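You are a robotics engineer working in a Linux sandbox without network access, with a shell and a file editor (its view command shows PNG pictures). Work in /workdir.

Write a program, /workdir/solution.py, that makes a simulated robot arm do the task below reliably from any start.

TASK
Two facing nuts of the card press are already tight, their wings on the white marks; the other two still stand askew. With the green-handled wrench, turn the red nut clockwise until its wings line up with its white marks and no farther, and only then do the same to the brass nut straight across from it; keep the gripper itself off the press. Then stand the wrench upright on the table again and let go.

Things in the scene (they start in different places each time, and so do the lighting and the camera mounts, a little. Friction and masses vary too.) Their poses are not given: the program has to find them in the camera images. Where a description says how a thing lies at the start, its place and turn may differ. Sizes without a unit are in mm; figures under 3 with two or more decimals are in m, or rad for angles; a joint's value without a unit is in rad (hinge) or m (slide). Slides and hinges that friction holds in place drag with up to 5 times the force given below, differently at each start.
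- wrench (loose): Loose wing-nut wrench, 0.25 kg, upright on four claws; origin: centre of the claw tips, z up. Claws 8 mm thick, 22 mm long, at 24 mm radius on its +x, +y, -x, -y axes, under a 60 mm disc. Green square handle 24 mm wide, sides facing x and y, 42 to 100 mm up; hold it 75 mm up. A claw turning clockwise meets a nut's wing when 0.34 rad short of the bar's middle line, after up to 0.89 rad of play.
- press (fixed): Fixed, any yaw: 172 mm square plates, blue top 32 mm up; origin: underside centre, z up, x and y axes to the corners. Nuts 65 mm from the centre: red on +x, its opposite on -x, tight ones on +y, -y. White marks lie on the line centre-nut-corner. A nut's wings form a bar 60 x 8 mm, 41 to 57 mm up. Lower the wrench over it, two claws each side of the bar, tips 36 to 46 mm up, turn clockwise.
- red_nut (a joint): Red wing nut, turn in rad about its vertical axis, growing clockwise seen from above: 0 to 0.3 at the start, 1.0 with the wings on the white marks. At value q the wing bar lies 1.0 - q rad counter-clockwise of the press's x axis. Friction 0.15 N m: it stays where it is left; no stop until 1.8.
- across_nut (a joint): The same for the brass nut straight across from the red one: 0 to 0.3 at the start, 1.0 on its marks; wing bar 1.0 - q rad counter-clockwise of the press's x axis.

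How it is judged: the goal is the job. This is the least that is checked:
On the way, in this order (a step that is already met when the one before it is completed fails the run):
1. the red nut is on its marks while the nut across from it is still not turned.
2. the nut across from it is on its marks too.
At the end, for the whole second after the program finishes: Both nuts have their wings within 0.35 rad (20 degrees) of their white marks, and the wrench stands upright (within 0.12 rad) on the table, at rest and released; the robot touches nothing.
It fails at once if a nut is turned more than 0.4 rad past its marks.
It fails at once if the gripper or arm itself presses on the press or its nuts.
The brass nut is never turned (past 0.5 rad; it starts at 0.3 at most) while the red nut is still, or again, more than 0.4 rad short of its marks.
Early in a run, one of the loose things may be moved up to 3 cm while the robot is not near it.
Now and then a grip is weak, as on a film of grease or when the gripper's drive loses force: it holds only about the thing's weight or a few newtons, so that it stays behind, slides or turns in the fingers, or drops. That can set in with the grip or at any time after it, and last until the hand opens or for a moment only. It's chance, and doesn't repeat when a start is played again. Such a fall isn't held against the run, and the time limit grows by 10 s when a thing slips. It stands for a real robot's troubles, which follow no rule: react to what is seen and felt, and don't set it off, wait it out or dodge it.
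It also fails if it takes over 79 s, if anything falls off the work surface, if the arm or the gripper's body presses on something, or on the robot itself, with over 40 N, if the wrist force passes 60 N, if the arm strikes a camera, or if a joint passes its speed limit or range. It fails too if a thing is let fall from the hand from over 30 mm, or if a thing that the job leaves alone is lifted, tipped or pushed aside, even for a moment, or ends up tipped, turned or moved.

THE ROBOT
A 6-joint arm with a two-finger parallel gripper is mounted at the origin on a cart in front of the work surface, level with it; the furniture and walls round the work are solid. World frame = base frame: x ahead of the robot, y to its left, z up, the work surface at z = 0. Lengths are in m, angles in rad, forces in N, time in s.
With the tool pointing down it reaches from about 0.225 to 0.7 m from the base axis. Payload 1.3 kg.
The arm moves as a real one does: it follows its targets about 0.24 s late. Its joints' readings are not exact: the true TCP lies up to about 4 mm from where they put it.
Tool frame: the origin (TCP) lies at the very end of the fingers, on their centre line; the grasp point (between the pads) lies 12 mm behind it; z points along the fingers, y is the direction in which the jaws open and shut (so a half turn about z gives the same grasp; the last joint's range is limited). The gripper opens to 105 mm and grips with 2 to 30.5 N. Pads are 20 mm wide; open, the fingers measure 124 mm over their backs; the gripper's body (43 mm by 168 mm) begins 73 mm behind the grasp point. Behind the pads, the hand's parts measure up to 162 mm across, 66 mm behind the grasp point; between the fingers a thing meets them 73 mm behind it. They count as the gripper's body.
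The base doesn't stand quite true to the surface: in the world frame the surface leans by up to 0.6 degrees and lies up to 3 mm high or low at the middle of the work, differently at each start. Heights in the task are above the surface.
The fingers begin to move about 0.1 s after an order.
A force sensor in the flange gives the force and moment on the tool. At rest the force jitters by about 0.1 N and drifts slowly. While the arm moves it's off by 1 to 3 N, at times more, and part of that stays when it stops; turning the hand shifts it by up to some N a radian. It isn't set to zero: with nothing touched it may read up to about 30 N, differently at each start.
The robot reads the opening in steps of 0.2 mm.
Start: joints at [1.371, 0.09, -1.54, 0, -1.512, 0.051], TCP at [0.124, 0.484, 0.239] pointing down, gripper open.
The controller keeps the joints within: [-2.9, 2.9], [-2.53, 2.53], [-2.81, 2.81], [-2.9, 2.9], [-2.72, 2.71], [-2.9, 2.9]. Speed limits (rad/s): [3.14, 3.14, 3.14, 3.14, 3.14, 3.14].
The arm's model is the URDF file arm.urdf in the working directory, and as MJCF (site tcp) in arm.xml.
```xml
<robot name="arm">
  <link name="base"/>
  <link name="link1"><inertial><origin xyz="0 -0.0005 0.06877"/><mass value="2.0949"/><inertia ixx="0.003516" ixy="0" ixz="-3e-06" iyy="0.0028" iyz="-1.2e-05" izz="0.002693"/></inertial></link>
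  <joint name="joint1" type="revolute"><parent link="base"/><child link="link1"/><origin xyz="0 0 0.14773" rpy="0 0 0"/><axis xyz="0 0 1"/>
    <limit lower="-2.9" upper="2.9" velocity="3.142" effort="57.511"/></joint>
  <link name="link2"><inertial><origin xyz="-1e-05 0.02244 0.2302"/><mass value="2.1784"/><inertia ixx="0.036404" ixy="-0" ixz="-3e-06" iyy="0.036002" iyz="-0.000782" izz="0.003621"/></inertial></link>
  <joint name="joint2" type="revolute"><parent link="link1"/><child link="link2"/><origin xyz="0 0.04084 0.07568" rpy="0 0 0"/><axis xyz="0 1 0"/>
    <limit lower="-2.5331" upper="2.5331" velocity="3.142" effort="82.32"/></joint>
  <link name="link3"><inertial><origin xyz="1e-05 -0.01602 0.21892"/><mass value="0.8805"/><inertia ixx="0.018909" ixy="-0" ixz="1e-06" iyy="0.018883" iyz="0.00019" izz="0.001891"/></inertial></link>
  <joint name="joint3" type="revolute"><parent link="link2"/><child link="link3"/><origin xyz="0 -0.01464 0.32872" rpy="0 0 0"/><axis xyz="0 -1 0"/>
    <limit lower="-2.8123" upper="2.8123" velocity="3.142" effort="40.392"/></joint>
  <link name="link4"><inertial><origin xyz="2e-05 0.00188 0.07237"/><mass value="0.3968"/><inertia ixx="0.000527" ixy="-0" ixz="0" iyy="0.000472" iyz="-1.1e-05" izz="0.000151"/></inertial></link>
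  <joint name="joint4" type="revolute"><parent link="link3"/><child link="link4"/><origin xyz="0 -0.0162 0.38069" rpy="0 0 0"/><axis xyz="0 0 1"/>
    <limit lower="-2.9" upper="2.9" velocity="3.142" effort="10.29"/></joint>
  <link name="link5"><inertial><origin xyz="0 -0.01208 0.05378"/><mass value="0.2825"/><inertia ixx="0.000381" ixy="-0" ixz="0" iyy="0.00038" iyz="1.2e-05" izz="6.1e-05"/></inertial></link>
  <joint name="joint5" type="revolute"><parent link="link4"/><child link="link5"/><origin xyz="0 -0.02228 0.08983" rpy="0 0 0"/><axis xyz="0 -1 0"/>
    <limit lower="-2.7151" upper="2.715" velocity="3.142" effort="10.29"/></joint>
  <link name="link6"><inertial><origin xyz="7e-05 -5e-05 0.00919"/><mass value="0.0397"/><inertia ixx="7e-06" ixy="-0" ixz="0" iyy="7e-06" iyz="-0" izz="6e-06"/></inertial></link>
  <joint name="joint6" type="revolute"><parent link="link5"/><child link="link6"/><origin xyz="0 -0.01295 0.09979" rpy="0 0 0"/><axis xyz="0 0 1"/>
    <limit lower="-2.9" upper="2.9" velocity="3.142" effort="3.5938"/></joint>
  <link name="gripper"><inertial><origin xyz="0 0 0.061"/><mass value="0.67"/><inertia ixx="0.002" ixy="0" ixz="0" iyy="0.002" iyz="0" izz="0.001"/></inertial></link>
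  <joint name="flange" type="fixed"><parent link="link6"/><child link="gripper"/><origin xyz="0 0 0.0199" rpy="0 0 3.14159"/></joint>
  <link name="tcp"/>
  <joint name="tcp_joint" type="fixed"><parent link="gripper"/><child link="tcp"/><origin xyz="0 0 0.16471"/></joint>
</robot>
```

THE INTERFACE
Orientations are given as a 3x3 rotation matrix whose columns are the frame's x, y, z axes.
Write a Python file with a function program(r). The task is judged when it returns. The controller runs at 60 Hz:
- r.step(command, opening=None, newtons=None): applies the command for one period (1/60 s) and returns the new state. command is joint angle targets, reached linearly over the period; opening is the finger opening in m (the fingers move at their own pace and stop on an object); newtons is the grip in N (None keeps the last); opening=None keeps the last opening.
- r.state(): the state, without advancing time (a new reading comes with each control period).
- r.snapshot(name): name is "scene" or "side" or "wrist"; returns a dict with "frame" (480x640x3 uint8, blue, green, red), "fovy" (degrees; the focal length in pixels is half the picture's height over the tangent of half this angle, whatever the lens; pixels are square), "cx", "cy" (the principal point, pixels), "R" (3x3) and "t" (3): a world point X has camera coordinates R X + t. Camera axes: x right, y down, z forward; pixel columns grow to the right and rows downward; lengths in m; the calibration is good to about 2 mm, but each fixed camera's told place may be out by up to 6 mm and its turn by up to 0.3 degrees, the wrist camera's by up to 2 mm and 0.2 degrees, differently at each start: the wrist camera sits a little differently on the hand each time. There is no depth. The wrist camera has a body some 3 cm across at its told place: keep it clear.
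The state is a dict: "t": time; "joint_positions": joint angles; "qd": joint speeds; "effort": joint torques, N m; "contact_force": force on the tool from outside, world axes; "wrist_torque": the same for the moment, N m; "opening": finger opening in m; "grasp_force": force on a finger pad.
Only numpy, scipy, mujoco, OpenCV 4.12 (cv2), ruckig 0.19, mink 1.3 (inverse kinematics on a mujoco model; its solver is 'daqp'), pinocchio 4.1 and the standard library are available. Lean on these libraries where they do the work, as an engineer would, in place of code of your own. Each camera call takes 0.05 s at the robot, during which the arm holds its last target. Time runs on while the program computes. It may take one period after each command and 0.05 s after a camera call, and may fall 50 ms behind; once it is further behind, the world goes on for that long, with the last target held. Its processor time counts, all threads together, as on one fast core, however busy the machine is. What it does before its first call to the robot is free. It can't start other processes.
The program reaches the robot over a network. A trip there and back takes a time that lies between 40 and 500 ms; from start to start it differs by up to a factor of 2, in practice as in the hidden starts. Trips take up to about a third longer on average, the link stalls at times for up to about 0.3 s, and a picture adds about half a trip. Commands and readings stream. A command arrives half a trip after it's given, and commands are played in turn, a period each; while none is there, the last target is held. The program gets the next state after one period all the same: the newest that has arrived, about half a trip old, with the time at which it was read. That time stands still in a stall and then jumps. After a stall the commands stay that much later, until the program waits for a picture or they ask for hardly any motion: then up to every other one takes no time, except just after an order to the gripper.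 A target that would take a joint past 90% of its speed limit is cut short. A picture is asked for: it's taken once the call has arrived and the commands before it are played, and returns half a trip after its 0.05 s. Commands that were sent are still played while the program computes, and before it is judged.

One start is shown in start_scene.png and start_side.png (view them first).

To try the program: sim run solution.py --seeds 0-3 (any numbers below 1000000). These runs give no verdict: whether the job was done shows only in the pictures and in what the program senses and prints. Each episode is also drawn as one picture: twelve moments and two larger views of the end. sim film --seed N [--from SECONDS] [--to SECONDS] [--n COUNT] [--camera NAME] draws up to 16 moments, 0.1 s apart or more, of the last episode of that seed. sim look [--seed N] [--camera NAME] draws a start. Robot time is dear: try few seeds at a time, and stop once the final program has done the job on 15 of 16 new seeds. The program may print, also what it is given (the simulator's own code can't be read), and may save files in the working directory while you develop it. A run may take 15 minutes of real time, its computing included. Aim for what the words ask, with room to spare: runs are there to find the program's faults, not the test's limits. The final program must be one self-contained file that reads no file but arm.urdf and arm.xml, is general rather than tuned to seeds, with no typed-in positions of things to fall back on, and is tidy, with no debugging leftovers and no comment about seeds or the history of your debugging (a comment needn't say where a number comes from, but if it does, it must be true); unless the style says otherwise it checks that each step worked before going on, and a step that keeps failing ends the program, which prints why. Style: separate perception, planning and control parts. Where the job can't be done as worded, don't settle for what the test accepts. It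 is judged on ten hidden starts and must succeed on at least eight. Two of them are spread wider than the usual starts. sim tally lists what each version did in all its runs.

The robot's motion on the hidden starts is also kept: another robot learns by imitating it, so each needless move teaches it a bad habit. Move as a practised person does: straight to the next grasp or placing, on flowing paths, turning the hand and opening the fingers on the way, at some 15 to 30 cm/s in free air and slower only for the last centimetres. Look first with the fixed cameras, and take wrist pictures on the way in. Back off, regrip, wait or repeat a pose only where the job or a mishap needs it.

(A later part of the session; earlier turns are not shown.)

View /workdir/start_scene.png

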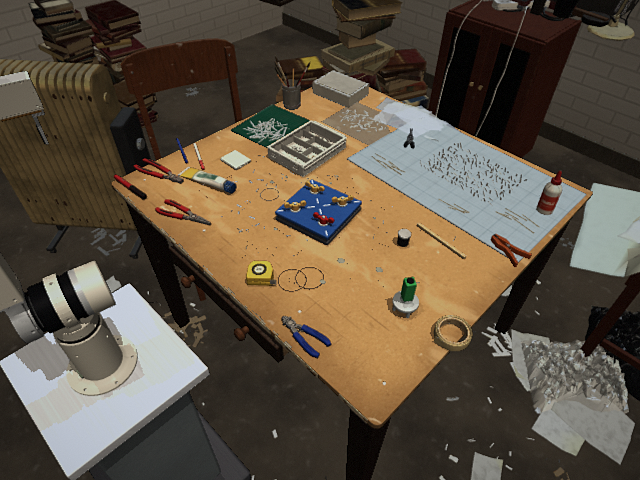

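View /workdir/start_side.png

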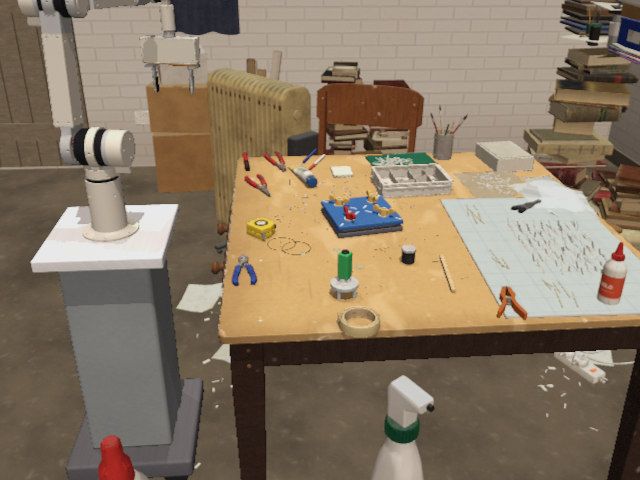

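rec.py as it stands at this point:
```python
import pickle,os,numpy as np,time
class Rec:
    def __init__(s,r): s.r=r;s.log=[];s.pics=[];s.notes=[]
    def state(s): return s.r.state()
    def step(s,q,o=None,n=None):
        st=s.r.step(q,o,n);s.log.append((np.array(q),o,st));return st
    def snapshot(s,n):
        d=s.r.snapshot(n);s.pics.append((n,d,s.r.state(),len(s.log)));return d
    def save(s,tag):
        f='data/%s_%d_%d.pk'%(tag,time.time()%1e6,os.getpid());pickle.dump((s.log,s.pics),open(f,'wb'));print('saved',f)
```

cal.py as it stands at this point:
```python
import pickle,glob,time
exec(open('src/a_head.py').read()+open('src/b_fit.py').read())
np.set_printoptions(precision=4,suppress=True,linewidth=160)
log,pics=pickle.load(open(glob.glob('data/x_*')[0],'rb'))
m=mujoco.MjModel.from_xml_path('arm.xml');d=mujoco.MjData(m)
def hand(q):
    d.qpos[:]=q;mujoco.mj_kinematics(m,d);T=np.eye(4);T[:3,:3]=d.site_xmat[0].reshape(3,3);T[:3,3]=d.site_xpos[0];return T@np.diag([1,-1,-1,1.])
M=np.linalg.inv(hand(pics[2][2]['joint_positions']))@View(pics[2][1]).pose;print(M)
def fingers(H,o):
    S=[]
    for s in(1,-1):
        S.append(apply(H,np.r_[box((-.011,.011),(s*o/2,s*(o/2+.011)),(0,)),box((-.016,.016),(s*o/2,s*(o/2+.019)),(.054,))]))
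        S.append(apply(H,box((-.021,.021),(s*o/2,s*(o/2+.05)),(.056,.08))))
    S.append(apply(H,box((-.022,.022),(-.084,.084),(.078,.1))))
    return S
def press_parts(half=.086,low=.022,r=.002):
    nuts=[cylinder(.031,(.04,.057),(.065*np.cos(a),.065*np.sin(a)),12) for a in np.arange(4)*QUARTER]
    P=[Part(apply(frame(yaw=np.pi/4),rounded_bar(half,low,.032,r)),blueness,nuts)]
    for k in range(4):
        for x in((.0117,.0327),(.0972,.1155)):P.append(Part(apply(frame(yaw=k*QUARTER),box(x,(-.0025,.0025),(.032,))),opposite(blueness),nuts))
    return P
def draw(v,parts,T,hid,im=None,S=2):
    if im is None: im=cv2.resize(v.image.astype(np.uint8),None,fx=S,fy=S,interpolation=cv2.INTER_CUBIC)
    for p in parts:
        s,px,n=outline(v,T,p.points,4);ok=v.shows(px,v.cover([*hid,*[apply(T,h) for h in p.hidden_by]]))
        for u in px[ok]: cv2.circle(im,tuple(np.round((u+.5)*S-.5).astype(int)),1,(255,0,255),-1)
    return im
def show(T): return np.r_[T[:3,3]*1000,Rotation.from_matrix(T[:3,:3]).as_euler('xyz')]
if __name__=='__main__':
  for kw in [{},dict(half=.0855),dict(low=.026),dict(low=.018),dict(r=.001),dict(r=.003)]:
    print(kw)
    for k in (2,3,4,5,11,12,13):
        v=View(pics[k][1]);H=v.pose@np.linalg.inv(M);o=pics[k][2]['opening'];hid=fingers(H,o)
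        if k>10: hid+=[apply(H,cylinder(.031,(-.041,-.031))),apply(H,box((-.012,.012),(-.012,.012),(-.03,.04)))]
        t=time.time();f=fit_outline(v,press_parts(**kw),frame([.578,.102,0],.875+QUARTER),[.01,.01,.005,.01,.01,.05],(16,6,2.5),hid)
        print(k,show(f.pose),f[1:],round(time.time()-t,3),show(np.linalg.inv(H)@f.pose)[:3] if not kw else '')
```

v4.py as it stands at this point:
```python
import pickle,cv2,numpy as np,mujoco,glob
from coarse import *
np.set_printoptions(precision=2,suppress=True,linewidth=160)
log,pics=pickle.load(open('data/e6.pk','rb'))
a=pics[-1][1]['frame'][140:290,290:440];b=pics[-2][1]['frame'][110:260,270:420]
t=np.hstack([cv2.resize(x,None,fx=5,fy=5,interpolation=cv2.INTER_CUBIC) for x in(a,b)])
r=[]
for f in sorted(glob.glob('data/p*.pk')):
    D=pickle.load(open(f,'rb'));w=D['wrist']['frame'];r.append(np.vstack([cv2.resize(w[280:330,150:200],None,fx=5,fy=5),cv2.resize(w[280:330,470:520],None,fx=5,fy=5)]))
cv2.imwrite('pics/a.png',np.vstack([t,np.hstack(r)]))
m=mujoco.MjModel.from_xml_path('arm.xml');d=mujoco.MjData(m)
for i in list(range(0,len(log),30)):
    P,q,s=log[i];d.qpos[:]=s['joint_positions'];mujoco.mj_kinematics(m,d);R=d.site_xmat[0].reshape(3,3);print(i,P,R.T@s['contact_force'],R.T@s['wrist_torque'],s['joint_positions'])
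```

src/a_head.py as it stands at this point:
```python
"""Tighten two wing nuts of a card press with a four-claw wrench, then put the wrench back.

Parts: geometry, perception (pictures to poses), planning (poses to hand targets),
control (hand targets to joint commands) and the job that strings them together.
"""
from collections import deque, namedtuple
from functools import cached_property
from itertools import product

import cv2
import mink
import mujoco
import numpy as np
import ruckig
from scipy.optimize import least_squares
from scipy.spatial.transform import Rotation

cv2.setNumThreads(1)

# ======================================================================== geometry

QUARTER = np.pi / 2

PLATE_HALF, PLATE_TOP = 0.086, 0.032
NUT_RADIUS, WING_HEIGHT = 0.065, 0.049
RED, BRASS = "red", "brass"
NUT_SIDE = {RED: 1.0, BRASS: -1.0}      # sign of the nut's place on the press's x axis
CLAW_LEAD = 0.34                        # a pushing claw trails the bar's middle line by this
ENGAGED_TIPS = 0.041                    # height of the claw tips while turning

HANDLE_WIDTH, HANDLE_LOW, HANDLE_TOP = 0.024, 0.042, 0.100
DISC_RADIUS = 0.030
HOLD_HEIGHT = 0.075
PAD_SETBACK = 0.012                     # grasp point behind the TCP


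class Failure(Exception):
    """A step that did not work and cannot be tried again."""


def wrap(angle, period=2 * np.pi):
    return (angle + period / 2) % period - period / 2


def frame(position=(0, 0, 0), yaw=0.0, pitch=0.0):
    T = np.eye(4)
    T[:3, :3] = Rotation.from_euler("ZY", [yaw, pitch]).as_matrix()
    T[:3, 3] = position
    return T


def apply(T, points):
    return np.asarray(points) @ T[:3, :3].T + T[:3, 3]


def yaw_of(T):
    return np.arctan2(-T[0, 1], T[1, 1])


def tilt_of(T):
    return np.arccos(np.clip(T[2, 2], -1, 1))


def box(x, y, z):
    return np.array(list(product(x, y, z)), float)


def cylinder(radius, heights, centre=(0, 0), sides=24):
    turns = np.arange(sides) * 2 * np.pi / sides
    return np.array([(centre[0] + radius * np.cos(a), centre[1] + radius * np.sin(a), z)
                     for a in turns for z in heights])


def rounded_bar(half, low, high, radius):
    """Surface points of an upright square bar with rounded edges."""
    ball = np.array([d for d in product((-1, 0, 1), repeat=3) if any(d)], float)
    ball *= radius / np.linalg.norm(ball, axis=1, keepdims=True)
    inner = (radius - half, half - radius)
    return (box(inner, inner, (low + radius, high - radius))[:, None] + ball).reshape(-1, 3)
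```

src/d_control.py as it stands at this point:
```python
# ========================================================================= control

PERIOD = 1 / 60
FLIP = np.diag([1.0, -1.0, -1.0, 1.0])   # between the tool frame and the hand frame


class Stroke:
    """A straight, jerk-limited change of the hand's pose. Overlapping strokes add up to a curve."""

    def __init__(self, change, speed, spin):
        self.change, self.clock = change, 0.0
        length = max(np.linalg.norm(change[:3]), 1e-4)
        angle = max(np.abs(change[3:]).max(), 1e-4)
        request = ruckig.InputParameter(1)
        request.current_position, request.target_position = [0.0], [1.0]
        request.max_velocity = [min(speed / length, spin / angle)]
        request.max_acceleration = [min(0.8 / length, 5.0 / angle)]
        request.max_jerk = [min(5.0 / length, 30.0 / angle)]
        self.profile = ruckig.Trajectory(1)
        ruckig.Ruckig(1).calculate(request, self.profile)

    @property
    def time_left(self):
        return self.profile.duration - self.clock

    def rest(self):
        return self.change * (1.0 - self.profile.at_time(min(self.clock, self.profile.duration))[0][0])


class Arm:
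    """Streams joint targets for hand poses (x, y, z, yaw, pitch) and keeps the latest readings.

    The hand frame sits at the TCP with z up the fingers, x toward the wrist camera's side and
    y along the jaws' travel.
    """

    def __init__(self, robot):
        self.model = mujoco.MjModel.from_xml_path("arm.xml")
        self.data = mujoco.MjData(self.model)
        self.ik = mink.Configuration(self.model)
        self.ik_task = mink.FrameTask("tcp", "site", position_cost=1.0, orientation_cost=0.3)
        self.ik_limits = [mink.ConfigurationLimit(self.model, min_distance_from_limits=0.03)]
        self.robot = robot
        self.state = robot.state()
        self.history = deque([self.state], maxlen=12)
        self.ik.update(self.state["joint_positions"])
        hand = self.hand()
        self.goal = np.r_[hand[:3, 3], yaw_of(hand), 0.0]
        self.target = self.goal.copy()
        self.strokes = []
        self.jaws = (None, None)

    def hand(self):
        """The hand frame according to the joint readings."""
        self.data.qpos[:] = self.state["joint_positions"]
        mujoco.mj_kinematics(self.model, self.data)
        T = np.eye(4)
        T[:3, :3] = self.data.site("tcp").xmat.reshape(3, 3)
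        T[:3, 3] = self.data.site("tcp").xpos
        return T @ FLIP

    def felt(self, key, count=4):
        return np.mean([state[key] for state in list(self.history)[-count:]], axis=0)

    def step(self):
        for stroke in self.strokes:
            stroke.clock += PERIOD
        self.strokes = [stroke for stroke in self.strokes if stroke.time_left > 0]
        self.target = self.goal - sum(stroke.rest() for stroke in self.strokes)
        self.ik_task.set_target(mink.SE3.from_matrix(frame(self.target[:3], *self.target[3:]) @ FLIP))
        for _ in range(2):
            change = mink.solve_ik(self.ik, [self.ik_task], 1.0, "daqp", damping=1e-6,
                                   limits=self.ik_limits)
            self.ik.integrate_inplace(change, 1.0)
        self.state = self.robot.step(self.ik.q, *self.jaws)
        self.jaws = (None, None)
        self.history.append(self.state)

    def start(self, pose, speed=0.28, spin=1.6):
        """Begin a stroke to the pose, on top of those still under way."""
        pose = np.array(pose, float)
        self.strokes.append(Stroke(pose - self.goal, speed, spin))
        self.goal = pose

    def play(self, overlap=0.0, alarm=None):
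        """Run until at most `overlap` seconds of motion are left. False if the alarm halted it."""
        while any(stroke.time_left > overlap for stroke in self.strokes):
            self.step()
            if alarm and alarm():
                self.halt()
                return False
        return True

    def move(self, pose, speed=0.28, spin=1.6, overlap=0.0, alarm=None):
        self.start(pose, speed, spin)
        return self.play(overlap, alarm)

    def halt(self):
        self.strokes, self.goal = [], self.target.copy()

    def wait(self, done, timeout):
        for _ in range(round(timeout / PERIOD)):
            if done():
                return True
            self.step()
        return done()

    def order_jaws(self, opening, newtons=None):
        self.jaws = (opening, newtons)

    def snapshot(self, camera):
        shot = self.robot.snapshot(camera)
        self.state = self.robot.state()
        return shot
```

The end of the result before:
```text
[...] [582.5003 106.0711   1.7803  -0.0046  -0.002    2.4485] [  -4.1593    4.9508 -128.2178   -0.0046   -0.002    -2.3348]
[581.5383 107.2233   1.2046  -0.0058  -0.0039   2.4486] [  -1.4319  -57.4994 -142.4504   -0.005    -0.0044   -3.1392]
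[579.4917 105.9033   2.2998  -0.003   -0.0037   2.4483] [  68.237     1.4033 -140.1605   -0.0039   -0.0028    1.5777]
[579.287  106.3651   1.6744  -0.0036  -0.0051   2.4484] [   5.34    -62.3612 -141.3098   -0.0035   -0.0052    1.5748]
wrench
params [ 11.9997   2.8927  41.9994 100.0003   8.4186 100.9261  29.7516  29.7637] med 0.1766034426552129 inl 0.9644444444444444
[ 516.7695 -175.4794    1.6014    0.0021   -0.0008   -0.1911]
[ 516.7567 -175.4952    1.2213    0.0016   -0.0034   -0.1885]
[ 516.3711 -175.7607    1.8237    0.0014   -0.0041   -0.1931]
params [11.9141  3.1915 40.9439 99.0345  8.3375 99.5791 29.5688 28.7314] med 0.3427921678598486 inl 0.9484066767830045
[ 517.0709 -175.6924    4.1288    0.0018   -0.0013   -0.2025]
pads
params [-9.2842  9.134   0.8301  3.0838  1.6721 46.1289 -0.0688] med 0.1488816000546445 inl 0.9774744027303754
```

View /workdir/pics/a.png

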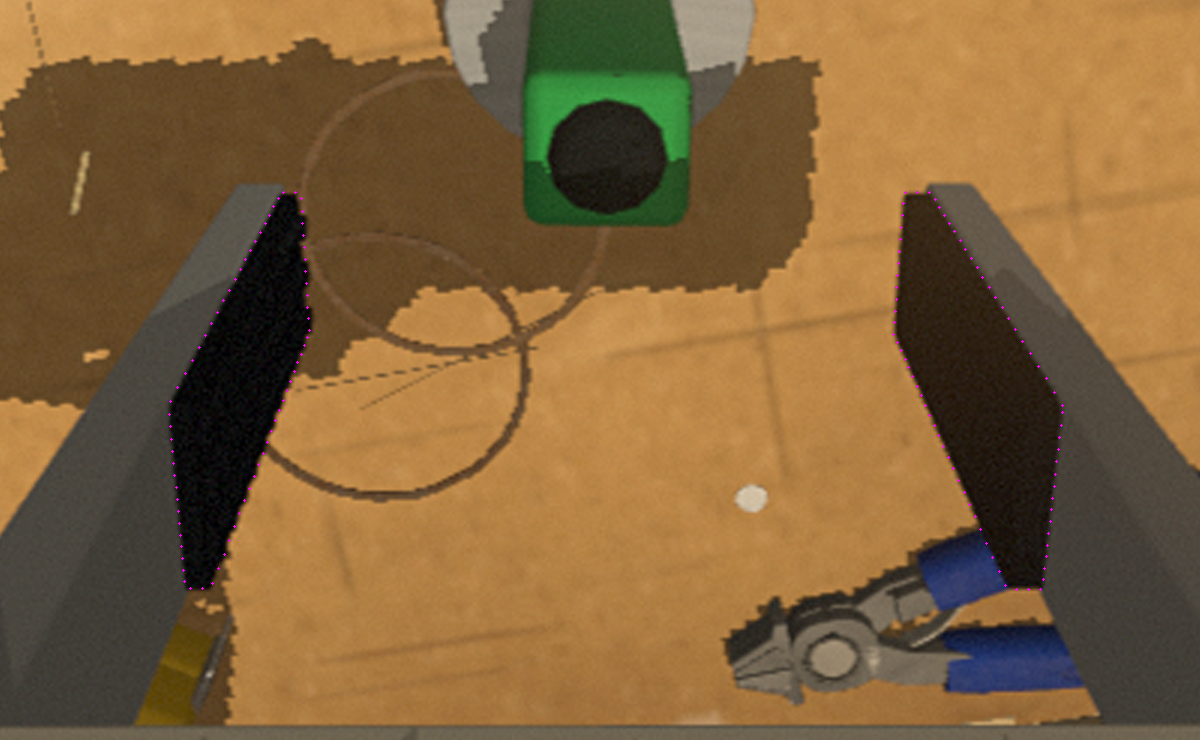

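```bash
cd /workdir; cat > src/c_percept.py <<'E'
HANDLE = rounded_bar(HANDLE_WIDTH / 2, HANDLE_LOW, HANDLE_TOP, 0.003)
DISC = cylinder(DISC_RADIUS - 0.0003, (0.022, 0.030))
CLAWS = cylinder(0.028, (0.0, 0.022), sides=4)
WRENCH_PARTS = [Part(HANDLE, greenness, ()),
                Part(cylinder(0.0084, (HANDLE_TOP, HANDLE_TOP + 0.001)), opposite(greenness), ()),
                Part(DISC, greyness, [HANDLE])]

TO_SIDES = frame(yaw=np.pi / 4)
NUT_SWEEPS = [apply(frame(yaw=k * QUARTER), cylinder(0.031, (0.041, 0.057), (NUT_RADIUS, 0), 12))
              for k in range(4)]
BOTTOM_PLATE = apply(TO_SIDES, box((-PLATE_HALF, PLATE_HALF), (-PLATE_HALF, PLATE_HALF), (0, 0.012)))
PRESS_PARTS = [Part(apply(TO_SIDES, rounded_bar(PLATE_HALF, 0.022, PLATE_TOP, 0.003)), blueness,
                    [BOTTOM_PLATE, *NUT_SWEEPS])]
PRESS_PARTS += [Part(apply(frame(yaw=k * QUARTER), box(span, (-0.0022, 0.0022), (PLATE_TOP + 0.0006,))),
                     opposite(blueness), NUT_SWEEPS)
                for k in range(4) for span in ((0.0118, 0.0322), (0.097, 0.1143))]


def pad_parts(opening):
    return [Part(box((-0.0092, 0.0092), (side * (opening / 2 + gap), side * (opening / 2 + 0.0031)),
                     (0.0017, 0.0461)), darkness, ())
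            for side, gap in ((1, 0.0008), (-1, 0.0))]


def gripper_solids(hand, opening):
    """What the gripper hides from the wrist camera."""
    solids = [box((-0.010, 0.010), (-0.084, 0.084), (0.061, 0.100))]
    for side in (1, -1):
        inner = side * (opening / 2 + 0.001)
        solids.append(np.r_[box((-0.011, 0.011), (inner, inner + side * 0.008), (0.0,)),
                            box((-0.011, 0.011), (inner, inner + side * 0.015), (0.062,))])
    return [apply(hand, solid) for solid in solids]


def wrench_solids(wrench):
    return [apply(wrench, solid) for solid in (HANDLE, DISC, CLAWS)]


def within_reach(point):
    return point[0] > 0.1 and 0.2 < np.hypot(*point[:2]) < 0.8


def nut_place(press, nut, height):
    return apply(press, (NUT_SIDE[nut] * NUT_RADIUS, 0, height))


def find_press(views):
    """Rough pose of the press from the fixed cameras: a blue square with a red nut at one corner."""
    squares = []
    for view in views:
        for blob in view.blobs(blueness, 0.12, 400):
            top = view.on_plane(blob, PLATE_TOP - 0.003)[:, :2].astype(np.float32)
            centre, size, degrees = cv2.minAreaRect(top)
            misfit = np.abs(np.array(size) - 2 * PLATE_HALF).sum()
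            if misfit < 0.05 and within_reach(centre):
                squares.append((misfit, centre, np.radians(degrees) + np.pi / 4))
    if not squares:
        return None
    _, centre, yaw = min(squares)
    nut_points = box((-0.006, 0, 0.006), (-0.006, 0, 0.006), (0.040, 0.046))

    def red_seen(press):
        points = nut_place(press, RED, 0) + nut_points
        return sum(redness(view.colours(view.project(points)[None])).mean() for view in views)

    return max((frame((*centre, 0), yaw + k * QUARTER) for k in range(4)), key=red_seen)


def refine_press(view, guess, hidden_by):
    """The press's pose from a wrist picture, or None."""
    spread = (0.01, 0.01, 0.004, 0.006, 0.006, 0.03)
    for reaches in ((4, 2), (20, 7, 3, 2)):
        fit = fit_outline(view, PRESS_PARTS, guess, spread, reaches, hidden_by, spacing=4.0)
        if fit.share > 0.8 and fit.matched > 30:
            return fit.pose
    return None


def wing_angle(view, press, nut, hidden_by):
    """How far the nut's wings are counter-clockwise of its marks, or None if they can't be seen."""
    angles = np.arange(-0.9, -0.9 + np.pi, 0.02)
    lobes = box((-0.026, -0.023, -0.020, 0.020, 0.023, 0.026), (0,), WING_HEIGHT + np.array([-0.003, 0, 0.003]))
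    axle = press @ frame((NUT_SIDE[nut] * NUT_RADIUS, 0, 0))
    swept = np.stack([np.outer(np.cos(angles), lobes[:, 0]), np.outer(np.sin(angles), lobes[:, 0]),
                      np.tile(lobes[:, 2], (len(angles), 1))], -1)
    pixels = view.project(apply(axle, swept))
    hub = apply(axle, cylinder(0.010, (0.034, 0.050)))
    usable = view.shows(pixels, view.cover([hub, *hidden_by], margin=0))
    colours = view.colours(pixels)
    if nut == RED:
        wing = np.clip((redness(colours) - 0.12) / 0.15, 0, 1)
    else:
        wing = np.clip(-blueness(colours) / 0.12, 0, 1)
        backdrop = apply(np.linalg.inv(press @ TO_SIDES), view.on_plane(pixels, press[2, 3] + PLATE_TOP))
        usable &= np.abs(backdrop[..., :2]).max(-1) < PLATE_HALF - 0.003   # brass looks like the bench
    seen = usable.sum(1)
    score = np.where(seen >= 3, (wing * usable).sum(1) / np.maximum(seen, 1), np.nan)
    if not (score > 0.8).any():
        return None
    peak = int(np.nanargmax(score))
    middle = len(angles) // 2
    score = np.roll(score, middle - peak)
    flanks = [int(np.argmin(side > 0.5)) for side in (score[middle:], score[middle::-1])]
    if np.isnan(score[[middle + flanks[0], middle - flanks[1]]]).any() or not 5 < sum(flanks) < 55:
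        return None
    return wrap(angles[peak] + (flanks[0] - flanks[1]) / 2 * 0.02 - 0.4, np.pi) + 0.4


def handle_blobs(view, height):
    """Places, at the given height, of green patches about the size of the handle."""
    places = []
    for blob in view.blobs(greenness, 0.07, 50):
        place = view.on_plane(blob.mean(0), height)
        area = len(blob) * (np.linalg.norm(place - view.pose[:3, 3]) / view.focal) ** 2
        if within_reach(place) and 1.5e-4 < area < 3e-3:
            places.append(place)
    return places


def find_standing_wrench(view, floor=0.0, hidden_by=(), reaches=(3, 2), spacing=1.5):
    """Best fit of an upright wrench whose claws stand at about the height `floor`, or None."""
    spread = (0.01, 0.01, 0.003, 0.008, 0.008, 0.3)
    fits = [fit_outline(view, WRENCH_PARTS, frame((*place[:2], floor), yaw), spread, reaches,
                        hidden_by, spacing)
            for place in handle_blobs(view, floor + 0.072) for yaw in np.arange(3) * QUARTER / 3]
    return max(fits, key=lambda fit: fit.share, default=None)


E
cat > t1.py <<'E'
import pickle,glob,time
exec(open('src/a_head.py').read()+open('src/b_fit.py').read()+open('src/c_percept.py').read())
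np.set_printoptions(precision=3,suppress=True,linewidth=160)
m=mujoco.MjModel.from_xml_path('arm.xml');d=mujoco.MjData(m)
def hand(q):
    d.qpos[:]=q;mujoco.mj_kinematics(m,d);T=np.eye(4);T[:3,:3]=d.site_xmat[0].reshape(3,3);T[:3,3]=d.site_xpos[0];return T@np.diag([1,-1,-1,1.])
def show(T): return np.r_[T[:3,3]*1000,Rotation.from_matrix(T[:3,:3]).as_euler('xyz')]
for f in sorted(glob.glob('data/p*.pk')):
    D=pickle.load(open(f,'rb'));V=[View(D['scene']),View(D['side'])];t=time.time();P=find_press(V);print(f,show(P),time.time()-t)
    for v in V:
        t=time.time();w=find_standing_wrench(v);print('  W',show(w.pose),w[1:],round(time.time()-t,3))
        F=fit_outline(v,PRESS_PARTS,P,(.01,.01,.002,.003,.003,.03),(4,2,1.5),spacing=2);print('  P',show(F.pose),F[1:],[wing_angle(v,F.pose,n,[]) for n in(RED,BRASS)])
    v=View(D['wrist']);v.pose=np.linalg.inv(hand(D['s']['joint_positions']))@v.pose;M=v.pose.copy()
    F=fit_outline(v,pad_parts(D['s']['opening']),np.eye(4),(.002,)*3+(.002,)*3,(10,4,2));print('  pads',show(F.pose),F[1:])
log,pics=pickle.load(open(glob.glob('data/x_*')[0],'rb'))
P=find_press([View(pics[0][1]),View(pics[1][1])])
for k in (2,3,4,5,11,12,13):
    v=View(pics[k][1]);H=v.pose@np.linalg.inv(M)@frame([-.0006,.0016,0]);hid=gripper_solids(H,pics[k][2]['opening'])
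    if k>10:
        F=fit_outline(v,WRENCH_PARTS,H@frame([0,0,-.063]),(.004,.001,.006,.01,.05,.05),(8,3,2),hid);print('   in',show(np.linalg.inv(H)@F.pose),F[1:])
        hid+=wrench_solids(F.pose)
    t=time.time();Q=refine_press(v,P,hid);print(k,show(Q),time.time()-t,[wing_angle(v,Q,n,hid) for n in(RED,BRASS)])
for k in(6,7,8):
    v=View(pics[k][1]);H=v.pose@np.linalg.inv(M);t=time.time();w=find_standing_wrench(v,0,gripper_solids(H,.07),(12,5,2),4);print('  W',show(w.pose),w[1:],round(time.time()-t,3))
E
python t1.py
```

```text
data/p0_1006.pk [653.86   33.033   0.      0.      0.     -2.435] 0.01629495620727539
  W [ 618.473 -182.097   -1.333   -0.001   -0.004    1.471] (70, np.float64(0.7954545454545454)) 0.066
  P [655.732  35.708  -0.18   -0.      0.     -2.434] (18, np.float64(0.72)) [np.float64(0.6900000000000014), None]
  W [ 621.792 -179.259    0.321   -0.001   -0.003   -0.128] (75, np.float64(0.8241758241758241)) 0.031
  P [657.973  41.343   0.994  -0.001   0.     -2.441] (11, np.float64(0.6875)) [np.float64(0.6400000000000013), None]
  pads [-1.254 -0.291 -0.425 -0.    -0.001 -0.002] (99, np.float64(0.9339622641509434))
data/p1_999.pk [577.931 101.911   0.      0.      0.      2.448] 0.015107393264770508
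  W [ 494.536 -165.373   -0.896   -0.       0.002   -0.182] (74, np.float64(0.7872340425531915)) 0.07
  P [580.568 105.326  -0.255   0.     -0.      2.449] (21, np.float64(0.7)) [np.float64(0.9600000000000014), np.float64(0.9000000000000014)]
  W [ 494.549 -173.527   -0.006   -0.003    0.004   -0.025] (71, np.float64(0.7802197802197802)) 0.041
  P [581.283  94.366  -1.034  -0.      0.      2.439] (13, np.float64(0.6190476190476191)) [None, None]
  pads [-0.711  1.337  0.04   0.002  0.     0.001] (100, np.float64(0.9433962264150944))
data/p2_1002.pk [560.978  16.519   0.      0.      0.      0.73 ] 0.015373706817626953
  W [ 421.234 -326.215   -3.111   -0.001   -0.005    0.225] (74, np.float64(0.7115384615384616)) 0.089
  P [562.807  19.307  -0.185  -0.     -0.      0.722] (32, np.float64(0.8421052631578947)) [np.float64(0.9300000000000012), np.float64(0.7700000000000015)]
  W [ 425.528 -337.447   -2.822   -0.003   -0.006    0.112] (77, np.float64(0.7549019607843137)) 0.041
  P [567.154   3.168  -1.325  -0.      0.      0.707] (10, np.float64(0.625)) [np.float64(0.9300000000000016), np.float64(0.7400000000000012)]
  pads [ 0.21  -0.073  0.58   0.001  0.     0.   ] (104, np.float64(0.9719626168224299))
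data/p3_1000.pk [626.311  72.729   0.      0.      0.     -2.838] 0.01802349090576172
  W [ 596.56  -197.628   -2.594    0.006   -0.002    0.045] (76, np.float64(0.8351648351648352)) 0.078
  P [626.67   73.506   0.147  -0.      0.     -2.826] (20, np.float64(0.9090909090909091)) [np.float64(0.7400000000000012), None]
  W [ 589.017 -197.567   -0.087   -0.       0.003    1.259] (69, np.float64(0.75)) 0.07
  P [620.306  72.773  -0.161  -0.      0.     -2.825] (17, np.float64(0.7727272727272727)) [np.float64(0.7400000000000014), None]
  pads [-0.959 -0.632  0.329  0.002 -0.001  0.001] (104, np.float64(0.9719626168224299))
data/p4_1034.pk [674.438 -20.063   0.      0.      0.     -1.371] 0.018006324768066406
  W [ 557.116 -350.205   -2.837    0.004   -0.005    0.147] (78, np.float64(0.75)) 0.086
  P [676.006 -18.845   0.157   0.001   0.     -1.369] (24, np.float64(0.9230769230769231)) [np.float64(0.8500000000000015), np.float64(0.8500000000000015)]
  W [ 551.809 -344.672   -2.084   -0.001    0.001    0.033] (73, np.float64(0.7227722772277227)) 0.039
  P [674.448 -13.952   0.62    0.      0.     -1.353] (18, np.float64(0.72)) [None, np.float64(0.6300000000000018)]
  pads [ 1.485 -0.525 -1.115 -0.001 -0.    -0.001] (101, np.float64(0.9619047619047619))
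data/p5_1031.pk [526.581  70.531   0.      0.      0.     -2.493] 0.017258644104003906
  W [ 440.519 -280.625   -2.949   -0.001   -0.004    0.959] (95, np.float64(0.9223300970873787)) 0.117
  P [528.028  71.431  -0.263  -0.     -0.     -2.498] (30, np.float64(0.75)) [np.float64(0.6900000000000014), None]
  W [ 435.891 -277.817   -1.305    0.001    0.005    0.514] (70, np.float64(0.7070707070707071)) 0.079
  P [528.993  70.005   0.014  -0.      0.     -2.483] (10, np.float64(0.5882352941176471)) [np.float64(0.8200000000000013), None]
  pads [ 0.494 -0.041 -1.816  0.001 -0.     0.001] (99, np.float64(0.9519230769230769))
2 [579.257 104.917   1.655  -0.003  -0.004   2.448] 0.01594257354736328 [np.float64(0.9600000000000014), np.float64(0.8700000000000015)]
3 [579.078 105.786   0.499  -0.002   0.002   2.448] 0.018053293228149414 [np.float64(0.9600000000000014), np.float64(0.8800000000000013)]
4 [581.189 107.104   1.726  -0.005  -0.003   2.448] 0.04287886619567871 [np.float64(0.9500000000000016), np.float64(0.8800000000000013)]
5 [582.498 106.108   1.721  -0.004  -0.002   2.449] 0.04194045066833496 [np.float64(0.9500000000000016), np.float64(0.8800000000000013)]
   in [  0.451  -0.161 -61.028   0.001  -0.006   0.005] (68, np.float64(0.8607594936708861))
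11 [581.489 107.192   1.103  -0.005  -0.002   2.449] 0.04375910758972168 [np.float64(0.9400000000000014), np.float64(0.8800000000000013)]
   in [  0.469  -0.189 -60.938   0.001  -0.007   0.001] (74, np.float64(0.925))
12 [579.449 105.618   1.73   -0.001   0.001   2.451] 0.01691436767578125 [np.float64(0.9600000000000014), np.float64(0.8800000000000013)]
   in [  0.368  -0.229 -60.792   0.     -0.005   0.   ] (71, np.float64(0.9102564102564102))
13 [579.279 106.34    1.615  -0.005  -0.005   2.449] 0.01646709442138672 [np.float64(0.9500000000000016), np.float64(0.8700000000000015)]
  W [ 517.073 -175.463    2.3     -0.003   -0.002    1.373] (139, np.float64(0.9928571428571429)) 0.052
  W [ 516.964 -175.541    1.797   -0.003   -0.001    1.381] (149, np.float64(0.9430379746835443)) 0.059
  W [ 516.457 -175.753    1.807    0.002   -0.005   -0.192] (184, np.float64(0.968421052631579)) 0.063
```

```bash
cd /workdir; python - <<'E'
import re
p='src/a_head.py';s=open(p).read()
s=s.replace('''def frame(position=(0, 0, 0), yaw=0.0, pitch=0.0):
    T = np.eye(4)
    T[:3, :3] = Rotation.from_euler("ZY", [yaw, pitch]).as_matrix()''','''def frame(position=(0, 0, 0), yaw=0.0, pitch=0.0, roll=0.0):
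    T = np.eye(4)
    T[:3, :3] = Rotation.from_euler("ZYX", [yaw, pitch, roll]).as_matrix()''')
s=s.replace('''def apply(T''','''def coordinates(T, near_yaw=0.0):
    """(x, y, z, yaw, pitch, roll) of a frame, with the yaw within half a turn of `near_yaw`."""
    yaw, pitch, roll = Rotation.from_matrix(T[:3, :3]).as_euler("ZYX")
    return np.r_[T[:3, 3], near_yaw + wrap(yaw - near_yaw), pitch, roll]


def apply(T''')
s=s.replace('''class Failure(Exception):
    """A step that did not work and cannot be tried again."""
''','''class Mishap(Exception):
    """A step that did not work and may be tried again."""


class Failure(Exception):
    """The job cannot go on."""
''')
s=s.replace("from functools import cached_property\n","")
open(p,'w').write(s)
p='src/c_percept.py';s=open(p).read()
s=s.replace("(0.0017, 0.0461)","(0.0014, 0.0458)").replace("for reaches in ((4, 2), (20, 7, 3, 2)):","for reaches in ((20, 7, 3, 2), (36, 16, 7, 3, 2), (7, 3, 2)):")
s+='''def fit_wrench(view, guess, hidden_by):
    """Follow the wrench from a near guess, in the hand or out of it."""
    return fit_outline(view, WRENCH_PARTS, guess, (0.004, 0.003, 0.008, 0.05, 0.08, 0.2), (10, 4, 2),
                       hidden_by, spacing=4.0)


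def find_wrench_near(view, guess, hidden_by):
    """The wrench's pose, allowing for it to have slid, swung or twisted about the grasp; or None."""
    fit = fit_wrench(view, guess, hidden_by)
    if fit.share < 0.75:
        about, back = frame((0, 0, HOLD_HEIGHT)), frame((0, 0, -HOLD_HEIGHT))
        guesses = [guess @ about @ frame((0, 0, -slide), 0, swing) @ frame(yaw=twist) @ back
                   for slide in np.arange(0, 0.037, 0.004) for swing in np.arange(-0.6, 0.61, 0.1)
                   for twist in (0, 0.5, -0.5)]
        fit = max([fit, *(fit_wrench(view, pose, hidden_by) for pose in likeliest(view, guesses, hidden_by, 4))],
                  key=lambda fit: fit.share)
    return fit.pose if fit.share > 0.6 and fit.matched > 30 else None


def likeliest(view, poses, hidden_by, count):
    """The wrench poses whose handles best cover the picture's green, at a quarter of its size."""
    shown = view.cover(hidden_by)[::4, ::4] == 0
    green = (greenness(view.image[::4, ::4]) > 0.07) & shown
    half = (-HANDLE_WIDTH / 2, HANDLE_WIDTH / 2)
    corners = box(half, half, (HANDLE_LOW, HANDLE_TOP))

    def overlap(pose):
        drawn = np.zeros(green.shape, np.uint8)
        hull = cv2.convexHull(np.round(view.project(apply(pose, corners)) * 4).astype(np.int32))
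        cv2.fillConvexPoly(drawn, hull, 1, shift=4)
        drawn = (drawn > 0) & shown
        return 2 * np.count_nonzero(drawn & green) - np.count_nonzero(drawn)

    return sorted(poses, key=overlap, reverse=True)[:count]


Glance = namedtuple("Glance", "view hand gripper")


class WristCamera:
    """Wrist pictures, with the camera's told mount corrected by where it sees the finger pads."""

    def __init__(self, shot, hand, opening):
        view = View(shot)
        view.pose = self.told_mount = np.linalg.inv(hand) @ view.pose
        pads = fit_outline(view, pad_parts(opening), np.eye(4), [0.002] * 6, (10, 4, 2))
        self.mount = np.linalg.inv(pads.pose) @ self.told_mount if pads.share > 0.6 else self.told_mount

    def glance(self, shot, opening):
        view = View(shot)
        hand = view.pose @ np.linalg.inv(self.told_mount)
        view.pose = hand @ self.mount
        return Glance(view, hand, gripper_solids(hand, opening))


'''
open(p,'w').write(s)
p='src/d_control.py';s=open(p).read()
s=s.replace("self.goal = np.r_[hand[:3, 3], yaw_of(hand), 0.0]","self.goal = coordinates(hand)").replace("(x, y, z, yaw, pitch)","(x, y, z, yaw, pitch, roll)")
s=s.replace('''    def order_jaws''','''    def settle(self, distance, angle=0.05, timeout=1.2):
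        """Wait for the hand, which follows late, to come this close to its goal."""
        def arrived():
            miss = coordinates(self.hand(), self.goal[3]) - self.goal
            return np.linalg.norm(miss[:3]) < distance and np.abs(miss[3:]).max() < angle
        return self.wait(arrived, timeout)

    def order_jaws''')
open(p,'w').write(s)
E
cat > src/c2_plan.py <<'E'
# ======================================================================== planning

CARRY_TIPS = 0.085          # height of the claw tips on the way: clear of nuts and bench things
LOOK_BACKOFF = 0.085        # how far short of its grasp the hand takes its picture
WRIST_RANGE = 2.7           # how far the hand's yaw may be from the arm's own heading
NOMINAL_GRIP = frame((0, 0, PAD_SETBACK - HOLD_HEIGHT))   # the wrench in the hand frame


def raised(pose, height):
    return pose + [0, 0, height, 0, 0, 0]


def backed_off(pose, distance):
    """The hand pose drawn back along the fingers."""
    return np.r_[apply(frame(pose[:3], *pose[3:]), (0, 0, distance)), pose[3:]]


def hand_for(wrench, grip, near_yaw):
    """The hand pose that has the wrench, held with this grip, in the given frame."""
    return coordinates(wrench @ np.linalg.inv(grip), near_yaw)


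def wrist_allows(pose, sweep=0.0):
    offset = pose[3] - np.arctan2(pose[1], pose[0])
    return max(abs(offset), abs(offset - sweep)) < WRIST_RANGE


def quarter_turns(wrench, grip):
    """Hand poses for the four equivalent turns of the wrench."""
    heading = np.arctan2(wrench[1, 3], wrench[0, 3])
    return [hand_for(wrench @ frame(yaw=k * QUARTER), grip, heading) for k in range(4)]


def plan_grasp(wrench, near_yaw):
    poses = filter(wrist_allows, quarter_turns(wrench, NOMINAL_GRIP))
    return min(poses, key=lambda pose: abs(pose[3] - near_yaw))


def on_nut(press, nut, claw_angle, tips=ENGAGED_TIPS):
    """The wrench's frame on the nut with a claw this far counter-clockwise of the marks."""
    return frame(nut_place(press, nut, tips), yaw_of(press) + claw_angle)


def plan_seat(press, nut, wing, grip, near_yaw):
    """The hand pose with the wrench on the nut and the wings midway between its claws.

    Of the four such poses it takes the nearest from which the wrist camera sees the press,
    and from over the brass nut the red one too.
    """
    def cost(pose):
        inward = press[:2, 3] - pose[:2]
        bearing = abs(wrap(np.arctan2(inward[1], inward[0]) - pose[3]))
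        poor_view = bearing > 1.5 * QUARTER or (nut == BRASS and bearing < 0.5 * QUARTER)
        return abs(pose[3] - near_yaw) + 2.0 * poor_view

    claw = wing + QUARTER / 2
    poses = [pose for pose in quarter_turns(on_nut(press, nut, claw), grip)
             if wrist_allows(pose, sweep=claw - CLAW_LEAD + 0.3)]
    return min(poses, key=cost)


def plan_stand(place, grip, near_yaw):
    """The hand pose that stands the wrench at the place without turning it."""
    heading = np.arctan2(place[1], place[0])
    yaw = np.clip(near_yaw, heading - WRIST_RANGE + 0.2, heading + WRIST_RANGE - 0.2)
    return hand_for(frame(place, yaw + yaw_of(grip)), grip, yaw)


def way_round_base(start, end, radius=0.27):
    """A pose to pass through if the straight way leads too near the arm's base, else None."""
    line = end - start
    share = np.clip(-(start[:2] @ line[:2]) / (line[:2] @ line[:2] + 1e-9), 0, 1)
    via = start + share * line
    gap = np.linalg.norm(via[:2])
    if gap >= radius - 0.02 or not 0.1 < share < 0.9:
        return None
    via[:2] *= (radius + 0.02) / gap
    return via


E
cat > src/e_job.py <<'E'
# ============================================================================= job

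GRIP_FORCE = 30.5
OPEN_WIDTH = 0.070
WING_AIM = 0.02             # the turn stops this short of the marks, so as not to pass them
WING_DONE = 0.08            # a turn that ends this near the marks is good
WING_OFF = 0.20             # a nut seen this far from its marks is taken up again
TRIES = 5


class Job:
    def __init__(self, robot):
        self.arm = Arm(robot)
        self.camera = None
        self.press = None
        self.wings = {RED: 0.85, BRASS: 0.85}   # angle from the marks; mid-range until seen
        self.wrench = None      # its frame, while it is out of the hand and its place is known
        self.grip = None        # its frame in the hand, while it is held
        self.home = None        # where it stood
        self.grip_slipped = False

    def say(self, text):
        print(f"{self.arm.state['t']:5.1f} s  {text}")

    # ---- sensing

    def glance(self):
        shot = self.arm.snapshot("wrist")
        return self.camera.glance(shot, self.arm.state["opening"])

    def fixed_views(self):
        return [View(self.arm.snapshot(name)) for name in ("scene", "side")]

    def grip_is_firm(self):
        return (abs(self.arm.state["opening"] - HANDLE_WIDTH) < 0.003
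                and self.arm.felt("grasp_force") > 0.6 * GRIP_FORCE)

    def grip_is_gone(self):
        return self.arm.state["opening"] < HANDLE_WIDTH - 0.006

    def pushed_up(self, newtons):
        """An alarm for the hand being pushed up harder than it is now."""
        rest = self.arm.felt("contact_force", 8)[2]
        return lambda: self.arm.felt("contact_force")[2] - rest > newtons

    def see_grip(self, glance):
        wrench = find_wrench_near(glance.view, glance.hand @ self.grip, glance.gripper)
        if wrench is None or self.grip_is_gone():
            raise Mishap("the wrench is not in the hand")
        grip = np.linalg.inv(glance.hand) @ wrench
        if np.linalg.norm(grip[:3, 3] - self.grip[:3, 3]) > 0.005:
            self.say("the wrench has moved in the fingers")
            self.grip_slipped = True
        self.grip = grip
        return wrench

    def see_work(self):
        """Update the grip, the press and the wings in sight; return the wrench's frame."""
        glance = self.glance()
        wrench = self.see_grip(glance)
        hidden = glance.gripper + wrench_solids(wrench)
        press = refine_press(glance.view, self.press, hidden)
        if press is None:
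            raise Mishap("the press was not recognised in the wrist picture")
        self.press = press
        for nut in self.wings:
            angle = wing_angle(glance.view, press, nut, hidden)
            if angle is not None:
                self.wings[nut] = angle
        return wrench

    # ---- steps

    def survey(self):
        arm = self.arm
        self.camera = WristCamera(arm.snapshot("wrist"), arm.hand(), arm.state["opening"])
        views = self.fixed_views()
        self.press = find_press(views)
        if self.press is None:
            raise Mishap("the press is not in sight")
        for view in views:
            fit = find_standing_wrench(view)
            if fit and fit.share > 0.55:
                self.wrench = fit.pose
                return
        raise Mishap("the wrench is not in sight")

    def travel(self, pose, alarm=None):
        via = way_round_base(self.arm.goal, pose)
        if via is not None and not self.arm.move(via, overlap=0.5, alarm=alarm):
            return False
        return self.arm.move(pose, alarm=alarm)

    def close_on_handle(self):
        arm = self.arm
        arm.settle(0.004)
        arm.order_jaws(0.0, GRIP_FORCE)
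        arm.wait(lambda: self.grip_is_firm() or self.grip_is_gone(), 1.2)
        self.grip, self.grip_slipped = NOMINAL_GRIP, False
        if not self.grip_is_firm():
            raise Mishap("the grip on the handle is not firm")

    def let_go(self, width=OPEN_WIDTH):
        arm = self.arm
        self.wrench, self.grip = arm.hand() @ self.grip, None
        arm.order_jaws(width)
        if not arm.wait(lambda: arm.state["opening"] > HANDLE_WIDTH + 0.012, 1.5):
            raise Failure("the gripper does not open")

    def pick_up(self):
        arm = self.arm
        arm.order_jaws(OPEN_WIDTH)
        heading = np.arctan2(self.wrench[1, 3], self.wrench[0, 3])
        easy_yaw = np.clip(arm.goal[3], heading - 1.3, heading + 1.3)
        self.travel(raised(plan_grasp(frame(self.wrench[:3, 3], yaw_of(self.wrench)), easy_yaw), LOOK_BACKOFF))
        glance = self.glance()
        fit = find_standing_wrench(glance.view, 0.0, glance.gripper, (12, 5, 2), 4.0)
        if fit is None or fit.share < 0.7:
            raise Mishap("the wrench was not recognised in the wrist picture")
        self.wrench = frame(fit.pose[:3, 3], yaw_of(fit.pose))
        self.home = self.wrench[:3, 3]
        grasp = plan_grasp(self.wrench, arm.goal[3])
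        self.say(f"wrench {coordinates(self.wrench).round(4)} corr {(raised(grasp, LOOK_BACKOFF) - arm.goal).round(4)} {fit.share:.2f}")
        arm.move(raised(grasp, LOOK_BACKOFF), overlap=0.5)
        if not arm.move(grasp, speed=0.16, alarm=self.pushed_up(8.0)):
            raise Mishap("the fingers met something on the way to the handle")
        self.close_on_handle()

    def lift(self):
        """Raise the wrench to carrying height; the next stroke begins before this one ends."""
        tips = apply(frame(self.arm.goal[:3], *self.arm.goal[3:]), self.grip[:3, 3])[2]
        height = self.press[2, 3] + CARRY_TIPS - tips
        if height > 0.005 and not self.arm.move(raised(self.arm.goal, height), overlap=0.35,
                                                 alarm=self.grip_is_gone):
            raise Mishap("the wrench stayed behind")

    def carry(self, pose):
        self.lift()
        if not self.travel(pose, alarm=self.grip_is_gone):
            raise Mishap("the wrench dropped on the way")

    def seat(self, nut):
        arm, above = self.arm, CARRY_TIPS - ENGAGED_TIPS
        self.carry(raised(plan_seat(self.press, nut, self.wings[nut], self.grip, arm.goal[3]), above))
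        self.see_work()
        if nut == BRASS and abs(self.wings[RED]) > WING_OFF:
            raise Mishap("the red nut is not on its marks")
        seat = plan_seat(self.press, nut, self.wings[nut], self.grip, arm.goal[3])
        self.say(f"{nut} wings {self.wings} corr {(raised(seat, above) - arm.goal).round(4)} grip {coordinates(self.grip).round(4)}")
        arm.move(raised(seat, above), overlap=0.3)
        if not arm.move(seat, speed=0.08, overlap=0.1, alarm=self.pushed_up(7.0)):
            raise Mishap("the claws landed on the nut")

    def turn(self, nut):
        arm = self.arm
        claw = self.wings[nut] + QUARTER / 2
        for _ in range(3):
            yaw = arm.goal[3] - (claw - CLAW_LEAD - WING_AIM)
            wrench = frame(nut_place(self.press, nut, ENGAGED_TIPS), yaw + yaw_of(self.grip))
            arm.move(hand_for(wrench, self.grip, yaw), spin=1.2)
            arm.settle(0.01, 0.03, 0.8)
            wrench = self.see_work()
            claw = wrap(yaw_of(wrench) - yaw_of(self.press) - CLAW_LEAD, QUARTER) + CLAW_LEAD
            self.wings[nut] = claw - CLAW_LEAD
            off = wrench[:3, 3] - nut_place(self.press, nut, ENGAGED_TIPS)
            self.say(f"{nut} turned to {self.wings[nut]:.3f} off {off.round(4)} grip {coordinates(self.grip).round(4)} open {arm.state['opening']:.4f}")
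            if self.wings[nut] < WING_DONE:
                arm.move(arm.goal + [0, 0, 0, 0.25, 0, 0], overlap=0.25)
                return
        raise Mishap("the nut does not follow the wrench")

    def tighten(self, nut):
        if self.grip is None:
            self.pick_up()
        self.seat(nut)
        self.turn(nut)

    def put_back(self):
        arm = self.arm
        self.lift()
        self.carry(raised(plan_stand(self.home, self.grip, arm.goal[3]), CARRY_TIPS))
        self.see_grip(self.glance())
        stand = plan_stand(self.home, self.grip, arm.goal[3])
        touched = self.pushed_up(2.5)
        arm.move(raised(stand, 0.008), speed=0.16, overlap=0.25)
        arm.move(raised(stand, -0.002), speed=0.03)
        if not arm.wait(touched, 0.8):
            self.say("no touch")
        self.let_go()
        arm.move(backed_off(arm.goal, 0.07))

    def run(self):
        self.survey()
        self.tighten(RED)
        self.tighten(BRASS)
        self.put_back()


def program(r):
    try:
        Job(r).run()
    except (Failure, Mishap) as failure:
        print("Stopped:", failure)
E
cat > build.sh <<'E'
cat src/a_head.py src/b_fit.py src/c_percept.py src/c2_plan.py src/d_control.py src/e_job.py > solution.py
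cat solution.py dev_tail.py > dev.py
E
cat > dev_tail.py <<'E'

import sys;sys.path.insert(0,'/workdir')
from rec import Rec
import traceback
np.set_printoptions(suppress=True,linewidth=200)
def program(r):
    r=Rec(r);job=Job(r)
    try:
        job.run()
    except Exception: traceback.print_exc(file=sys.stdout)
    a=job.arm;print('END t',a.state['t'])
    r.end=len(r.log)
    if job.grip is None:
        a.move(raised(a.goal,.04),overlap=.2);a.move(np.r_[job.press[:2,3],.16,np.clip(a.goal[3],-2,2),0,0],speed=.4);g=job.glance();P=refine_press(g.view,job.press,g.gripper)
        print('TRUTH',[wing_angle(g.view,P,n,g.gripper) for n in(RED,BRASS)])
    r.save('r')
E
sh build.sh; sim run dev.py --seeds 0-3
```

```text
seed 0: ran (23.71 s, 0.06 s of it while the program computed)
  peaks (forces smoothed over 0.04 s; joint_speed as a share of its limit): {'wrist_N': 7.69, 'joint_speed': 0.47}
  printed:
      4.2 s  wrench [ 0.5965 -0.2201  0.0038  1.1607  0.      0.    ] corr [ 0.0014 -0.0216  0.0056  0.0046  0.      0.    ] 0.98
      7.9 s  red wings {'red': np.float64(0.7400000000000012), 'brass': np.float64(0.8300000000000015)} corr [-0.0006 -0.0031  0.0055 -0.1014  0.0101 -0.0024] grip [-0.0004  0.0002 -0.0629 -0.0034 -0.0101  0.0024]
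     10.7 s  red turned to 0.042 off [-0.0006 -0.0003 -0.0012] grip [-0.0004  0.     -0.0626  0.0004 -0.0087 -0.0002] open 0.0238
     12.7 s  brass wings {'red': np.float64(0.05000000000000082), 'brass': np.float64(0.8300000000000015)} corr [-0.0001  0.0002 -0.0005 -0.0242  0.0004 -0.0033] grip [-0.0005  0.0003 -0.0629 -0.0048 -0.0091  0.0031]
     15.2 s  brass turned to 0.039 off [-0.0008 -0.0004 -0.0019] grip [-0.0004  0.0001 -0.0627 -0.0024 -0.0086  0.0004] open 0.0238
    END t 20.1833
    TRUTH [np.float64(0.04000000000000059), np.float64(0.04000000000000059)]
    saved data/r_214762_1399.pk
seed 1: ran (23.49 s, 0.07 s of it while the program computed)
  peaks (forces smoothed over 0.04 s; joint_speed as a share of its limit): {'wrist_N': 4.02, 'joint_speed': 0.56}
  printed:
      3.9 s  wrench [ 0.5175 -0.1775  0.001  -0.195   0.      0.    ] corr [ 0.0231 -0.0119  0.0017 -0.0213  0.      0.    ] 0.89
      7.8 s  red wings {'red': np.float64(0.9500000000000016), 'brass': np.float64(0.8700000000000015)} corr [ 0.0031  0.0039  0.0013  0.098   0.0024 -0.0016] grip [ 0.0002  0.0001 -0.0625  0.0017 -0.0024  0.0015]
     10.7 s  red turned to 0.036 off [ 0.0003 -0.0003  0.0002] grip [ 0.0002 -0.     -0.0624  0.0007 -0.0025 -0.0005] open 0.0238
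     12.8 s  brass wings {'red': np.float64(0.030000000000000804), 'brass': np.float64(0.8800000000000013)} corr [ 0.0004 -0.     -0.     -0.0154  0.0002 -0.0024] grip [ 0.0002  0.0002 -0.0625 -0.0035 -0.0027  0.002 ]
     15.4 s  brass turned to 0.044 off [ 0.0004 -0.0003  0.0001] grip [ 0.0002  0.0002 -0.0626  0.0035 -0.0034  0.0018] open 0.0238
    END t 20.15
    TRUTH [np.float64(0.030000000000000804), np.float64(0.030000000000000804)]
    saved data/r_214761_1398.pk
seed 2: ran (7.84 s, 0.07 s of it while the program computed)
  peaks (forces smoothed over 0.04 s; joint_speed as a share of its limit): {'wrist_N': 2.36, 'joint_speed': 0.24}
  printed:
      4.1 s  wrench [ 0.6387 -0.1793 -0.0001  1.4526  0.      0.    ] corr [ 0.0202  0.0028  0.0013 -0.0096  0.      0.    ] 0.95
    Traceback (most recent call last):
      File "/workdir/dev.py", line 844, in program
        job.run()
        ~~~~~~~^^
      File "/workdir/dev.py", line 826, in run
        self.tighten(RED)
        ~~~~~~~~~~~~^^^^^
      File "/workdir/dev.py", line 807, in tighten
        self.seat(nut)
        ~~~~~~~~~^^^^^
      File "/workdir/dev.py", line 776, in seat
        self.carry(raised(plan_seat(self.press, nut, self.wings[nut], self.grip, arm.goal[3]), above))
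        ~~~~~~~~~~^^^^^^^^^^^^^^^^^^^^^^^^^^^^^^^^^^^^^^^^^^^^^^^^^^^^^^^^^^^^^^^^^^^^^^^^^^^^^^^^^^^^
      File "/workdir/dev.py", line 772, in carry
        raise Mishap("the wrench dropped on the way")
    program.Mishap: the wrench dropped on the way
    END t 6.4667
    saved data/r_214755_1401.pk
seed 3: ran (24.16 s, 0.06 s of it while the program computed)
  peaks (forces smoothed over 0.04 s; joint_speed as a share of its limit): {'wrist_N': 8.92, 'joint_speed': 0.54}
  printed:
      4.2 s  wrench [ 0.446  -0.3355 -0.0023  0.2397  0.      0.    ] corr [ 0.0252 -0.0087  0.0002 -0.0124  0.      0.    ] 0.99
      8.5 s  red wings {'red': np.float64(0.9100000000000016), 'brass': np.float64(0.8000000000000013)} corr [ 0.0092  0.004   0.0008  0.0535  0.0187 -0.0014] grip [-0.0004  0.0002 -0.0627 -0.0051 -0.0187  0.0015]
     11.3 s  red turned to 0.044 off [ 0.0011  0.0011 -0.0034] grip [-0.0004  0.0004 -0.0628  0.0055 -0.0182  0.0042] open 0.0238
     13.3 s  brass wings {'red': np.float64(0.06000000000000061), 'brass': np.float64(0.8000000000000013)} corr [ 0.0008  0.      0.0007 -0.0194  0.0002  0.003 ] grip [-0.0004  0.0002 -0.0628 -0.0048 -0.0184  0.0014]
     15.8 s  brass turned to 0.050 off [ 0.0002  0.0003 -0.0035] grip [-0.0003  0.0002 -0.0627  0.0065 -0.0191  0.002 ] open 0.0238
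    END t 20.6333
    TRUTH [np.float64(0.05000000000000082), np.float64(0.04000000000000059)]
    saved data/r_214762_1400.pk
seed 0 drawn, picture: /workdir/pics/film_13_0.png
seed 1 drawn, picture: /workdir/pics/film_13_1.png
seed 2 drawn, picture: /workdir/pics/film_13_2.png
seed 3 drawn, picture: /workdir/pics/film_13_3.png
4 run
```

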